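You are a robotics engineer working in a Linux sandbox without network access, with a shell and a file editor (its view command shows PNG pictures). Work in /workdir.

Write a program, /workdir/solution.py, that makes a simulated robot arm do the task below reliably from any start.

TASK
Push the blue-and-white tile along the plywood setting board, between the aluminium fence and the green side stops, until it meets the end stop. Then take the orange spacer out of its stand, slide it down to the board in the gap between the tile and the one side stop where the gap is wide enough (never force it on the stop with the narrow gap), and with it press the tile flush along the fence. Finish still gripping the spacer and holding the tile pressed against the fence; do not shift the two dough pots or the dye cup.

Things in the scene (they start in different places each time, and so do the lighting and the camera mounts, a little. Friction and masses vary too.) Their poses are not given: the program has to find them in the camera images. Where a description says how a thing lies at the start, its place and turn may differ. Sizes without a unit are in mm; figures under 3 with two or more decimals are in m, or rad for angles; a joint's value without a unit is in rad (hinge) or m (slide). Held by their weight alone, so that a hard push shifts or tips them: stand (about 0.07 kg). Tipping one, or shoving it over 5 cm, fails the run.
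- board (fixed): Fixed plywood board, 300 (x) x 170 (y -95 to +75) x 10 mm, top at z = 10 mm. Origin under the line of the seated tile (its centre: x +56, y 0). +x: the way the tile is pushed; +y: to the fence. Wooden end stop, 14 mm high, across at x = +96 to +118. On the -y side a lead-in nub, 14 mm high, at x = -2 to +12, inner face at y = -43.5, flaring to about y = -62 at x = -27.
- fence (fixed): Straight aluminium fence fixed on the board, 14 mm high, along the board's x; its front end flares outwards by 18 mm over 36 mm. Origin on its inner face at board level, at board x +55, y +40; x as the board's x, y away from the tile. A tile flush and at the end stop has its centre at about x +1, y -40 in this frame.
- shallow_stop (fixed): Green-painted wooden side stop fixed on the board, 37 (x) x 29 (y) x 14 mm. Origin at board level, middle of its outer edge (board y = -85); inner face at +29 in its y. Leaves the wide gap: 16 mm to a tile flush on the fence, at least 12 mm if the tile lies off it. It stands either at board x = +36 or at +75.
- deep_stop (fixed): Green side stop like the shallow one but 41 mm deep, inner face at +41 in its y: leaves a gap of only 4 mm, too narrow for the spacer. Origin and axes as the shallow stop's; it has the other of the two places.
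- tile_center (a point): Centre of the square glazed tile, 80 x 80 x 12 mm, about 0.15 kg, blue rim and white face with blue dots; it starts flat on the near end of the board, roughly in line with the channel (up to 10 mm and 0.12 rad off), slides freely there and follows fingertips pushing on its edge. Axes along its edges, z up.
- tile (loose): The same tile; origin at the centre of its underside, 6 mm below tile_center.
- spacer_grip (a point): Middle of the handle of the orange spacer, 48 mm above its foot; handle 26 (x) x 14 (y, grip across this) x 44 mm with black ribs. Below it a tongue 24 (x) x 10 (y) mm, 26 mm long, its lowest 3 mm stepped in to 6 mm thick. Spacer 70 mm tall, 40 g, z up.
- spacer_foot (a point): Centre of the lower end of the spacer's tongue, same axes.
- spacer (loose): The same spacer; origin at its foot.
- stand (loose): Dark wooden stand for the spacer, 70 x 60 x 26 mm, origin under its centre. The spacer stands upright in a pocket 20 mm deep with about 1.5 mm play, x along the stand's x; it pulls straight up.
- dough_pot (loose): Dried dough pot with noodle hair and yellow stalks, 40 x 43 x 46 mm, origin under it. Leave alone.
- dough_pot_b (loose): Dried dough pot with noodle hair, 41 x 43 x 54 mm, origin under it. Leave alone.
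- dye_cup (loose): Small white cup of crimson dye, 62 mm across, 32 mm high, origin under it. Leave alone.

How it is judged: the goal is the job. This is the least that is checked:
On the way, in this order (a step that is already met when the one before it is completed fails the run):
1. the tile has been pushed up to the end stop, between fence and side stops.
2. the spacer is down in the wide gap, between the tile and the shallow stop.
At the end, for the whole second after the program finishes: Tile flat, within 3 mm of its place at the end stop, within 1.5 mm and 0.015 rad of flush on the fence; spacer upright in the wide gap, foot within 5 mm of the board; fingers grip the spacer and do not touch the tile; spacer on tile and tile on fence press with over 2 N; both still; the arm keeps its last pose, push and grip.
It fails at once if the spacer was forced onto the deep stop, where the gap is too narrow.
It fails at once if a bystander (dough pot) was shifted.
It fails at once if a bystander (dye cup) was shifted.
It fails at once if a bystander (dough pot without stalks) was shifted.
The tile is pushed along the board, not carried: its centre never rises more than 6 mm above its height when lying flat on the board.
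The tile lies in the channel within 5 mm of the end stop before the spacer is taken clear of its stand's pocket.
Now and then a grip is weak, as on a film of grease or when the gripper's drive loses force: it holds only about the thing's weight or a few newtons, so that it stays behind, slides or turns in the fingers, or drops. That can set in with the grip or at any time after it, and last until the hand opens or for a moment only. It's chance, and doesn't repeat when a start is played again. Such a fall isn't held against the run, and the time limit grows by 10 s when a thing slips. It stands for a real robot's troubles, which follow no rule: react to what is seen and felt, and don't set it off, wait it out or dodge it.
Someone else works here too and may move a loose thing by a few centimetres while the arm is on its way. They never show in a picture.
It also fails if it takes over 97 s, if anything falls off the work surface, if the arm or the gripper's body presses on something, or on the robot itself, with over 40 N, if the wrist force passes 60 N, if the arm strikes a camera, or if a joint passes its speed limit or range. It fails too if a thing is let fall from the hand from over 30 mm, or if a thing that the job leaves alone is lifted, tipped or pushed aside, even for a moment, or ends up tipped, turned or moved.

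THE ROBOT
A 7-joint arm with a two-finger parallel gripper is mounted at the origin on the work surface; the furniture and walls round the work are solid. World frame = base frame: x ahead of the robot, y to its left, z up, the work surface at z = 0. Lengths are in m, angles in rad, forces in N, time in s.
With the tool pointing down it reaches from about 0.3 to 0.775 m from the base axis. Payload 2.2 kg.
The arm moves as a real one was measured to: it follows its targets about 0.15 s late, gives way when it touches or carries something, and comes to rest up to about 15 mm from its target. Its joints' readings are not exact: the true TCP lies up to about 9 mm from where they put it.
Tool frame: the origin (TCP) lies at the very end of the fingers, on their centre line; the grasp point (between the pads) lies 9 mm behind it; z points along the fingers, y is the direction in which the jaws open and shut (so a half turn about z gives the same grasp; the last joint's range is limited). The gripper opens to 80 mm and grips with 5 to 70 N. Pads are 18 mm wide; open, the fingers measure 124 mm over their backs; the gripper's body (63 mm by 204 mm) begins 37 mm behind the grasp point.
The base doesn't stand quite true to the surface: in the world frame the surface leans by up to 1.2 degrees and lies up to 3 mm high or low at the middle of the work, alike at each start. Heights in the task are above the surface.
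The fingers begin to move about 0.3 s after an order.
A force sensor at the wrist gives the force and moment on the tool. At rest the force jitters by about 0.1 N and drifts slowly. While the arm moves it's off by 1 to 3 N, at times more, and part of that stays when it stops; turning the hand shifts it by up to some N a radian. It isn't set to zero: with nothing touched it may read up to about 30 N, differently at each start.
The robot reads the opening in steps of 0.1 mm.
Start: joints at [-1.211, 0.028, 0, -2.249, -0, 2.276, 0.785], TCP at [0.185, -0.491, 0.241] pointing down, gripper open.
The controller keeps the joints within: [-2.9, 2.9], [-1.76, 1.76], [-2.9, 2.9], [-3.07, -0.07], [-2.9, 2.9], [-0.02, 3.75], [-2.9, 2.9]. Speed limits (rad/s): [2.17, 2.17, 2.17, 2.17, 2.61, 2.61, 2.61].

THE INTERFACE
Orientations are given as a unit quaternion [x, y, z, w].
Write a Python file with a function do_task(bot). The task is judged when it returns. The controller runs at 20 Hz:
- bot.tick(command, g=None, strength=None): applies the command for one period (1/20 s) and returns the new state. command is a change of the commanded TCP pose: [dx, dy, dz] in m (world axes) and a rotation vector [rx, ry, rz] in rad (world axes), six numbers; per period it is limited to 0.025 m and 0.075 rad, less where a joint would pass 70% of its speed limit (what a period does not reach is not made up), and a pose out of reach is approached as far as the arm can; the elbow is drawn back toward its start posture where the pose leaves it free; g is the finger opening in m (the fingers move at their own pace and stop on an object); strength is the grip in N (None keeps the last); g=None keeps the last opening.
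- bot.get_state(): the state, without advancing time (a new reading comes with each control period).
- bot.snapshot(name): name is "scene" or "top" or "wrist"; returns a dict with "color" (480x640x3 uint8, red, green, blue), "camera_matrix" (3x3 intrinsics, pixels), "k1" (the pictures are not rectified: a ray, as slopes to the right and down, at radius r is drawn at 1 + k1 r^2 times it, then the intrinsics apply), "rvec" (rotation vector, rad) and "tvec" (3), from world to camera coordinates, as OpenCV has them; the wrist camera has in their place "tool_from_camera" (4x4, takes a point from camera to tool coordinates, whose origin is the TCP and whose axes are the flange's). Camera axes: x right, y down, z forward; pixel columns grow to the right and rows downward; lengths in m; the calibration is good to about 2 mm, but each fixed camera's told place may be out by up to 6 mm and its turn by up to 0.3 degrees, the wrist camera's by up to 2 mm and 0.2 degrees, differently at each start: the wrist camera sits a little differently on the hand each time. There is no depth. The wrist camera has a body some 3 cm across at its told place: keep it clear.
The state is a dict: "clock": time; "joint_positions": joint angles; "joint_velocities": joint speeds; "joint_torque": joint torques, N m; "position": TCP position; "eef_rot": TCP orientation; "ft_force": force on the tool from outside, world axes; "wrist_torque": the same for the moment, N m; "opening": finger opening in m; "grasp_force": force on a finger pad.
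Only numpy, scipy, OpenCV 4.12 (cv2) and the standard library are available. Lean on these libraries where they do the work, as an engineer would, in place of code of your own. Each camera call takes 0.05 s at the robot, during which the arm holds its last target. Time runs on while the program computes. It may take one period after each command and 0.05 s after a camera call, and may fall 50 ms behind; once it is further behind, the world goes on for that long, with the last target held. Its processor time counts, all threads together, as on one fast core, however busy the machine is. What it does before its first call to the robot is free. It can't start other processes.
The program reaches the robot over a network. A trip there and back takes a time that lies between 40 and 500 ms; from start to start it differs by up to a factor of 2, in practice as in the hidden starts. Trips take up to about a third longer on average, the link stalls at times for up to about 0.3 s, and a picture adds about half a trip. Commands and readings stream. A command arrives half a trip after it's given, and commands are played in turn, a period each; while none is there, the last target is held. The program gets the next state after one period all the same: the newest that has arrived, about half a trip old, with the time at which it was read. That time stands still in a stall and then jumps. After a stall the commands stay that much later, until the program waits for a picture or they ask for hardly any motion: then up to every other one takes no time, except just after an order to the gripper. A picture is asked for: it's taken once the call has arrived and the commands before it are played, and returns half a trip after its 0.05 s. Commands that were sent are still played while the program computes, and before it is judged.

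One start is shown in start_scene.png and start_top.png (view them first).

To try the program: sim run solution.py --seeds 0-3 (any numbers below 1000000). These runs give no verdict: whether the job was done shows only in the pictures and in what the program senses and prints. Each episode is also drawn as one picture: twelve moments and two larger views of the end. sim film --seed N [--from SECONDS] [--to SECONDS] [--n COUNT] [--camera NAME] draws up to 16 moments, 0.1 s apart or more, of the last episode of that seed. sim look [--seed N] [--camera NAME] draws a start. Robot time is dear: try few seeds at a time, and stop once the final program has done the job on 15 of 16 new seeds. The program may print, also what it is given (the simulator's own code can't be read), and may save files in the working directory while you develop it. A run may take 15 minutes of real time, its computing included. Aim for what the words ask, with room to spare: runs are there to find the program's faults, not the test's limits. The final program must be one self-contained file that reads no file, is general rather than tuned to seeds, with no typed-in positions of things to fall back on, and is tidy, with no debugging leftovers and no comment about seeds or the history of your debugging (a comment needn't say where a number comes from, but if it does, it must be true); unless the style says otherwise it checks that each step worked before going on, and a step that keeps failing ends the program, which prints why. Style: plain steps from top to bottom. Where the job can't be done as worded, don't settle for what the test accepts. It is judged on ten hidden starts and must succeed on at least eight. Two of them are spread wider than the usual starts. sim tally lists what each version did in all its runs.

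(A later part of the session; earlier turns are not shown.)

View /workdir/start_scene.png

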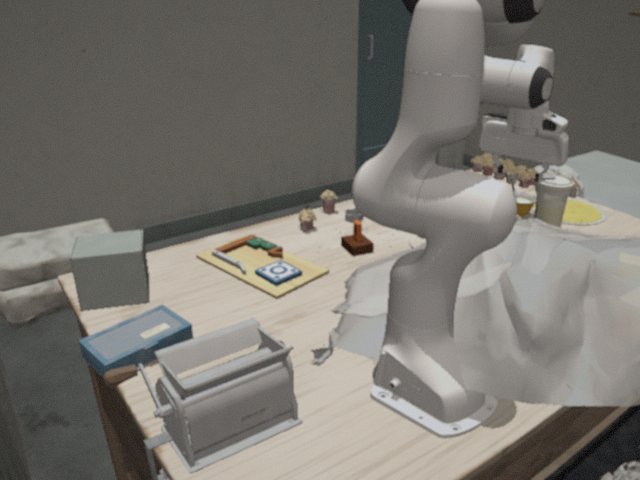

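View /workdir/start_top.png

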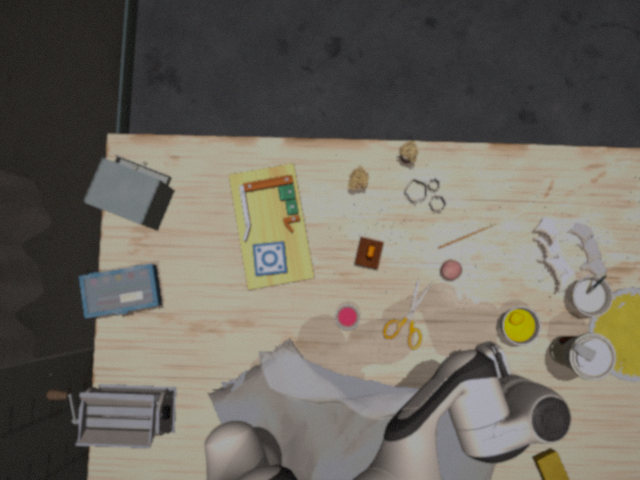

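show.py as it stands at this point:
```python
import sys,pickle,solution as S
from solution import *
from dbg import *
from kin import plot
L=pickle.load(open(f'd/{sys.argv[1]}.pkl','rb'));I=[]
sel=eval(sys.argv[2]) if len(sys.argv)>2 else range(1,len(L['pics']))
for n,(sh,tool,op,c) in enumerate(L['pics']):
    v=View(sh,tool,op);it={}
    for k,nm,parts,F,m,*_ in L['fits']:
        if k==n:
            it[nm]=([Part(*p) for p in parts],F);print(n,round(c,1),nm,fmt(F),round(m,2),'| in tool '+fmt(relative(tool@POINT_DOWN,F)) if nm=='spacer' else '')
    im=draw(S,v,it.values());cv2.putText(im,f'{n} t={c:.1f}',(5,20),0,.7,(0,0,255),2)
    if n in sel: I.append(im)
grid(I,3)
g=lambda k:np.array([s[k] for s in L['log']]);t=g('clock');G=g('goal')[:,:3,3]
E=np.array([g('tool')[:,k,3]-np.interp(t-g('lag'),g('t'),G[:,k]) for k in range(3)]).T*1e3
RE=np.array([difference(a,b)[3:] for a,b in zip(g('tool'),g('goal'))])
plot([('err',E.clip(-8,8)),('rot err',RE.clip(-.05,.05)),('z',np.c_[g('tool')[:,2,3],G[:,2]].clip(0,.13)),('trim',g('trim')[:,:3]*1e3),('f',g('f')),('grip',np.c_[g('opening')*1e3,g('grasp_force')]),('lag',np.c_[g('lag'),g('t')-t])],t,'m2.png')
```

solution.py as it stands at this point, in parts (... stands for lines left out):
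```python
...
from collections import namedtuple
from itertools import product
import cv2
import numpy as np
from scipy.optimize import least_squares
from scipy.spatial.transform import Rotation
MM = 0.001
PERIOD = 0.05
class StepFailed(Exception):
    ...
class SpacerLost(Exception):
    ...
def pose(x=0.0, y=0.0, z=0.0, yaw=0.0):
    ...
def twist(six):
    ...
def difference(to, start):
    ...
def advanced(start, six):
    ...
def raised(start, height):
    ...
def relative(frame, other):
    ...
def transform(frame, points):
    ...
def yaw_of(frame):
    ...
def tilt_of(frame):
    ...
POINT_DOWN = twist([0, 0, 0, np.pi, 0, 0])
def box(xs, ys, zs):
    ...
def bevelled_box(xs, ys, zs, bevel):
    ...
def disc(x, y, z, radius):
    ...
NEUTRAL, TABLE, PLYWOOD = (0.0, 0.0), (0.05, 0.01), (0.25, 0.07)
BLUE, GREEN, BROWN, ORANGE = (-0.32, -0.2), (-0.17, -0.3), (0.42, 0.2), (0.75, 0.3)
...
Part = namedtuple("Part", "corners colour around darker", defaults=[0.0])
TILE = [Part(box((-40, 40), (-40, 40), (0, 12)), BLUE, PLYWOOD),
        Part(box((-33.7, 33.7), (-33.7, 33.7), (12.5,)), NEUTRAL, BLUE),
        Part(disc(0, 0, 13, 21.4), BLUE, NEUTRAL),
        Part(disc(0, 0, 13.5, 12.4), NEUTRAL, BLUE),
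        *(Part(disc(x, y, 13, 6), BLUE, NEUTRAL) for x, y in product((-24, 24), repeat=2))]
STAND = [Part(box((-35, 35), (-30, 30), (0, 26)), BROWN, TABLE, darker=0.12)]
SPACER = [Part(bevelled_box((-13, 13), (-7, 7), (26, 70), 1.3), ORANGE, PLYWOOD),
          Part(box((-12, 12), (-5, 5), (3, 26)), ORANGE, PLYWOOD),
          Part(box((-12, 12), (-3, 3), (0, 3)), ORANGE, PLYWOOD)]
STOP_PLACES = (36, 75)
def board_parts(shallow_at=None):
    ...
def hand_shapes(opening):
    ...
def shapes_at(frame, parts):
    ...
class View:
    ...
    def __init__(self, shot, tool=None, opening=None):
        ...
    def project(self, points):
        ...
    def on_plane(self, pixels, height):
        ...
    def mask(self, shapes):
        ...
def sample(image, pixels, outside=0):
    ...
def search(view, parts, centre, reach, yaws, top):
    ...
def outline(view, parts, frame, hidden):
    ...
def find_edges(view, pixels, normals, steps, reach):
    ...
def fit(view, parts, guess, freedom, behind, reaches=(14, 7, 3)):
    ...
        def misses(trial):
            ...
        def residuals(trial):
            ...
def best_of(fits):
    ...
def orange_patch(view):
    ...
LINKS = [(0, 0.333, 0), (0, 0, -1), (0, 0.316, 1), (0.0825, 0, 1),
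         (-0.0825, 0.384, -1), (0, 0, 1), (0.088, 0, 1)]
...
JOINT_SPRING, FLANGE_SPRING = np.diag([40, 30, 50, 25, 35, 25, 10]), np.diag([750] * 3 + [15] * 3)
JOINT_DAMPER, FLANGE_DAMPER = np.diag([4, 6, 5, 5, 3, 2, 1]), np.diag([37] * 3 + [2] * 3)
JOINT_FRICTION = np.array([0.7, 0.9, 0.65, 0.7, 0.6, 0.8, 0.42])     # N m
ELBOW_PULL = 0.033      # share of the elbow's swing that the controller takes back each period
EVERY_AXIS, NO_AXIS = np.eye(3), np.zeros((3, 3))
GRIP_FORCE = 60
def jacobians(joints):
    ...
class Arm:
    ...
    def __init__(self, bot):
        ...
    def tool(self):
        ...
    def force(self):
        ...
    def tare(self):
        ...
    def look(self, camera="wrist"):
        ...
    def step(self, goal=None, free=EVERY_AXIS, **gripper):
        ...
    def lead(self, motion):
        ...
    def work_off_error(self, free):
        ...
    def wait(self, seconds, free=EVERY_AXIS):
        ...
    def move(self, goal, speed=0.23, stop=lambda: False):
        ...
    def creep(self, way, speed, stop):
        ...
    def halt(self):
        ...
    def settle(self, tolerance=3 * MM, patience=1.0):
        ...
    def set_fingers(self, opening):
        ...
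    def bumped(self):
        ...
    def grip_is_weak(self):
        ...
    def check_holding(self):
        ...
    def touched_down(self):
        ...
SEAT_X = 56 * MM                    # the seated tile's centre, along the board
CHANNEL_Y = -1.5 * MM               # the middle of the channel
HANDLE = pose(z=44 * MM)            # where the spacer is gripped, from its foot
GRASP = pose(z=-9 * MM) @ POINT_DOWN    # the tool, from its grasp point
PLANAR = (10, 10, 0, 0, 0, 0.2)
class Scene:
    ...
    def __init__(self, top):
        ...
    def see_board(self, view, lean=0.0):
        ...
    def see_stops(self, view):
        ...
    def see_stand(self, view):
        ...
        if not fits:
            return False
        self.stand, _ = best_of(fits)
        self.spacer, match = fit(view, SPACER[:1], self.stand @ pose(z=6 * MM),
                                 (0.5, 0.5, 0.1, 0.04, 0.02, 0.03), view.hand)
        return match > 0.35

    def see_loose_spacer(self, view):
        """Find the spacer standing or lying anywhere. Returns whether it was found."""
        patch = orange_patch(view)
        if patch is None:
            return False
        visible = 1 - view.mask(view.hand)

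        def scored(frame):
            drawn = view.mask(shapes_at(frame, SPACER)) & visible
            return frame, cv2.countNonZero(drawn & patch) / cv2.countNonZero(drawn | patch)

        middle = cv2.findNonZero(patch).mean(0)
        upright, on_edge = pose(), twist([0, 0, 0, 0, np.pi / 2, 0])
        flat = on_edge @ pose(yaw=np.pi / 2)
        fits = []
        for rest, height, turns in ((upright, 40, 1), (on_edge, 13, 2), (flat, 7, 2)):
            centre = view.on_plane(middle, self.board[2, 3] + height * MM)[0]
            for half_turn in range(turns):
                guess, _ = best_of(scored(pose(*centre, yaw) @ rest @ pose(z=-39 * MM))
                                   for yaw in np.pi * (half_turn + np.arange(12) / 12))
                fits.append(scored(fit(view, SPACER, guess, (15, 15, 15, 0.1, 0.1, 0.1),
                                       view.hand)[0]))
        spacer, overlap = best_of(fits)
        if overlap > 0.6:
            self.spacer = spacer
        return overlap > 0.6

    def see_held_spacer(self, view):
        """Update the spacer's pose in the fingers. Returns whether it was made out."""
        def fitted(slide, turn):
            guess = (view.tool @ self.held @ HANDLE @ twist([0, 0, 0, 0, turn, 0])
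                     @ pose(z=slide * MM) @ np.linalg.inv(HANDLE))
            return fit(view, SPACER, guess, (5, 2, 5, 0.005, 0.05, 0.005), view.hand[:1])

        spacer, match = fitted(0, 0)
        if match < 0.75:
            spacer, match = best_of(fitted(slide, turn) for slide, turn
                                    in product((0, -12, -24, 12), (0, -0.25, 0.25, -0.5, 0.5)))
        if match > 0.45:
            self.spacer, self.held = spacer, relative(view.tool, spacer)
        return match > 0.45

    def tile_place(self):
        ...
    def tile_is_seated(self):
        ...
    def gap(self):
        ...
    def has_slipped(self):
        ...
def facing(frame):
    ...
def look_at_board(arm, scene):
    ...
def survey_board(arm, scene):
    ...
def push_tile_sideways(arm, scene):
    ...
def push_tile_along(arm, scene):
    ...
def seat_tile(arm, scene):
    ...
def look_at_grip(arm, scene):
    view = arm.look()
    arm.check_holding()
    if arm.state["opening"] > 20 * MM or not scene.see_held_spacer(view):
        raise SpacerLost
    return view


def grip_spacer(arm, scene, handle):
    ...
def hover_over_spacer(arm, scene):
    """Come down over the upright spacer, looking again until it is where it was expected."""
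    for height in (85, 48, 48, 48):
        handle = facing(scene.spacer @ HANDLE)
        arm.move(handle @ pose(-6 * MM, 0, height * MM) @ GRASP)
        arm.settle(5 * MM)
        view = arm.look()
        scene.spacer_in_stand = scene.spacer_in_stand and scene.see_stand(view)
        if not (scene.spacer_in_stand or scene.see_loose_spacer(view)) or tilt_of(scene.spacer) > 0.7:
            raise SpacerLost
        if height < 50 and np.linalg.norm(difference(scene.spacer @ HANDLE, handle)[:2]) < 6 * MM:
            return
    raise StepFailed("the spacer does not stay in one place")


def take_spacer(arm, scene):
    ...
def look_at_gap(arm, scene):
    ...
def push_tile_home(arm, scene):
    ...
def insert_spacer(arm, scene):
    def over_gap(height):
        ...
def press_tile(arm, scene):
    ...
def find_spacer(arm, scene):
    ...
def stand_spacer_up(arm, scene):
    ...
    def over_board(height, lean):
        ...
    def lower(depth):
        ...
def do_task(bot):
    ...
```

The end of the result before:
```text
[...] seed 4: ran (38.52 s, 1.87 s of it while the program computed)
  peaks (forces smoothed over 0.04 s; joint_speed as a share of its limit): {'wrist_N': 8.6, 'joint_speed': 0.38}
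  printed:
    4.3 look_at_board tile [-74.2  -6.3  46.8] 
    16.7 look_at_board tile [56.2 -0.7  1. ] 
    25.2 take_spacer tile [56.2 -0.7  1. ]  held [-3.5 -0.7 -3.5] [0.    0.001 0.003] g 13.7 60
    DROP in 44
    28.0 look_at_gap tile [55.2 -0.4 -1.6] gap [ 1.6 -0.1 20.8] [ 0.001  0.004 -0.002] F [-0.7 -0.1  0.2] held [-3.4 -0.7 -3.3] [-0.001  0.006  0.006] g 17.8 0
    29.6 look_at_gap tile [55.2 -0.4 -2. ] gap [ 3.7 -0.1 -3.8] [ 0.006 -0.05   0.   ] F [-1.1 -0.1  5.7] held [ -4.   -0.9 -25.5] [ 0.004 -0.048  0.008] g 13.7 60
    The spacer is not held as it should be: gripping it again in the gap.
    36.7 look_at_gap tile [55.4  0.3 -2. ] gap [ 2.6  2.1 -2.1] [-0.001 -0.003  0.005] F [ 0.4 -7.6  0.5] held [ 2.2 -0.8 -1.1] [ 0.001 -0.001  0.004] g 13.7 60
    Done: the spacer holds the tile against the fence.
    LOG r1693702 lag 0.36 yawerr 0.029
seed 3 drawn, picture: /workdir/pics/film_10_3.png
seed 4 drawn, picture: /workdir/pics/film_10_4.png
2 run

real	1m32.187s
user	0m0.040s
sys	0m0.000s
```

```bash
cd /workdir; cat >> part_dev.py <<'E'
def _wm(name):
    f=getattr(Scene,name)
    def g(self,view):
        r=f(self,view)
        _L['fits'].append((view.n,'spacer',[tuple(p) for p in SPACER],self.spacer,9+bool(r)))
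        if name=='see_stand': _L['fits'].append((view.n,'stand',[tuple(p) for p in STAND],self.stand,9+bool(r)))
        return r
    setattr(Scene,name,g)
for _n in ('see_stand','see_loose_spacer','see_held_spacer'): _wm(_n)
E
sed -i 's/            it\[nm\]=(\[Part(\*p) for p in parts\],F);print(/            if m<bm.get(nm,0): continue\n            bm[nm]=m;it[nm]=([Part(*p) for p in parts],F);tx[nm]=(/; s/it={}$/it={};bm={};tx={}/; s/^    im=draw(S,v,it.values())/    for x in tx.values(): print(*x)\n    im=draw(S,v,it.values())/' show.py; python3 show.py r1698184 "range(8,20)"
```

View /workdir/m.png

View /workdir/m2.png

View /workdir/pics/film_10_3.png

```text
0 0.3 board [ 548.3 -104.2   10. ] [0.    0.    0.045] 0.94 
0 0.3 stand [ 469.9 -323.9    0. ] [0.    0.    0.331] 1.0 
1 4.3 board [ 553.3 -103.1   15.4] [-0.01   0.013  0.064] 0.91 
1 4.3 tile [ 473.9 -104.1   15.8] [-0.011  0.012 -0.057] 1.0 
2 7.4 board [ 556.3 -101.1   14.9] [-0.009  0.013  0.047] 0.99 
2 7.4 tile [ 477.3 -100.6   15.2] [-0.011  0.012 -0.072] 0.95 
3 19.3 board [ 556.8 -103.4   14.7] [-0.014  0.006  0.045] 0.91 
3 19.3 tile [ 612.9 -101.1   14.1] [-0.014  0.006  0.044] 0.96 
4 22.0 stand [ 474.  -324.6    8.1] [-0.004  0.003  0.33 ] 1.0 
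4 22.0 spacer [ 474.2 -324.6   14.2] [-0.017  0.021  0.341] 0.85 | in tool [   7.5   -1.  -111.3] [-0.013  0.027  0.016]
5 23.6 stand [ 474.  -324.2    8.5] [-0.009  0.007  0.331] 1.0 
5 23.6 spacer [ 474.  -324.    14.5] [-0.015  0.022  0.332] 0.81 | in tool [  3.6   2.4 -81.5] [-0.015  0.027 -0.001]
6 27.9 spacer [ 472.9 -324.5   24.9] [-0.002  0.009  0.335] 0.94 | in tool [ -2.6  -0.8 -37.8] [-0.004  0.012  0.002]
8 36.2 spacer [ 636.  -157.1   22.5] [ 1.377 -0.091 -3.124] 0.98 | in tool [  92.7   81.6 -196.8] [ 1.368 -0.088 -3.118]
9 38.6 spacer [ 637.  -153.3   24.4] [ 1.044  0.097 -3.05 ] 0.81 | in tool [ 20.8 -38.  -96.2] [ 1.041  0.099 -3.053]
10 65.2 spacer [ 458.8 -135.3    7.8] [-0.035 -0.06   0.082] 0.85 | in tool [  -1.6  -11.7 -129.3] [-0.022  0.004  0.045]
11 66.9 spacer [ 454.3 -136.9    4.4] [-0.055 -0.058  0.052] 0.63 | in tool [ -3.4  -0.3 -85.9] [-0.043  0.002 -0.02 ]
12 72.1 spacer [ 452.9 -135.4   20. ] [-0.012  0.038  0.051] 0.64 | in tool [ -0.5  -0.7 -32.9] [-0.003  0.097  0.003]
13 76.5 spacer [ 636.1 -147.2   35.1] [-0.015 -0.032  0.045] 0.71 | in tool [ -0.9  -0.8 -32.7] [-0.006  0.124  0.007]
13 76.5 board [ 555.1 -102.8   14.6] [-0.014  0.006  0.046] 0.8 
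13 76.5 tile [ 610.1 -100.    13.6] [-0.014  0.006  0.044] 0.86 
14 79.2 spacer [ 631.7 -148.    15.7] [-0.016  0.045  0.041] 0.66 | in tool [ -8.   -1.1 -50.3] [-0.007  0.229  0.009]
14 79.2 board [ 555.2 -102.7   14.7] [-0.014  0.006  0.046] 0.79 
14 79.2 tile [610.  -99.9  13.5] [-0.014  0.006  0.045] 0.87 
15 81.4 spacer [ 633.4 -146.7   29.3] [-0.014 -0.051  0.047] 0.67 | in tool [ -0.5  -0.8 -32.4] [-0.007  0.124  0.014]
15 81.4 board [ 555.1 -102.7   14.6] [-0.014  0.006  0.047] 0.76 
15 81.4 tile [609.8 -99.8  13.3] [-0.014  0.006  0.046] 0.84 
16 83.2 spacer [ 634.6 -146.6   35. ] [-0.015 -0.067  0.049] 0.69 | in tool [  0.1  -0.7 -32.3] [-0.006  0.113  0.017]
16 83.2 board [ 555.1 -102.7   14.6] [-0.014  0.006  0.047] 0.81 
16 83.2 tile [609.9 -99.8  13.4] [-0.014  0.006  0.046] 0.86 
17 87.1 spacer [ 634.6 -147.    10.7] [-0.016 -0.049  0.05 ] 0.7 | in tool [ -0.5  -0.8 -31.9] [-0.007  0.131  0.021]
17 87.1 board [ 554.8 -102.3   14.7] [-0.014  0.006  0.046] 0.77 
17 87.1 tile [609.5 -99.5  13.6] [-0.014  0.006  0.047] 0.78 
18 91.6 spacer [ 634.4 -145.7   10.3] [-0.018 -0.029  0.058] 0.7 | in tool [ -0.9  -0.7 -32.1] [-0.006  0.15   0.02 ]
18 91.6 board [ 554.8 -101.9   14.6] [-0.014  0.006  0.047] 0.74 
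18 91.6 tile [609.5 -99.1  13.5] [-0.014  0.006  0.048] 0.78
```

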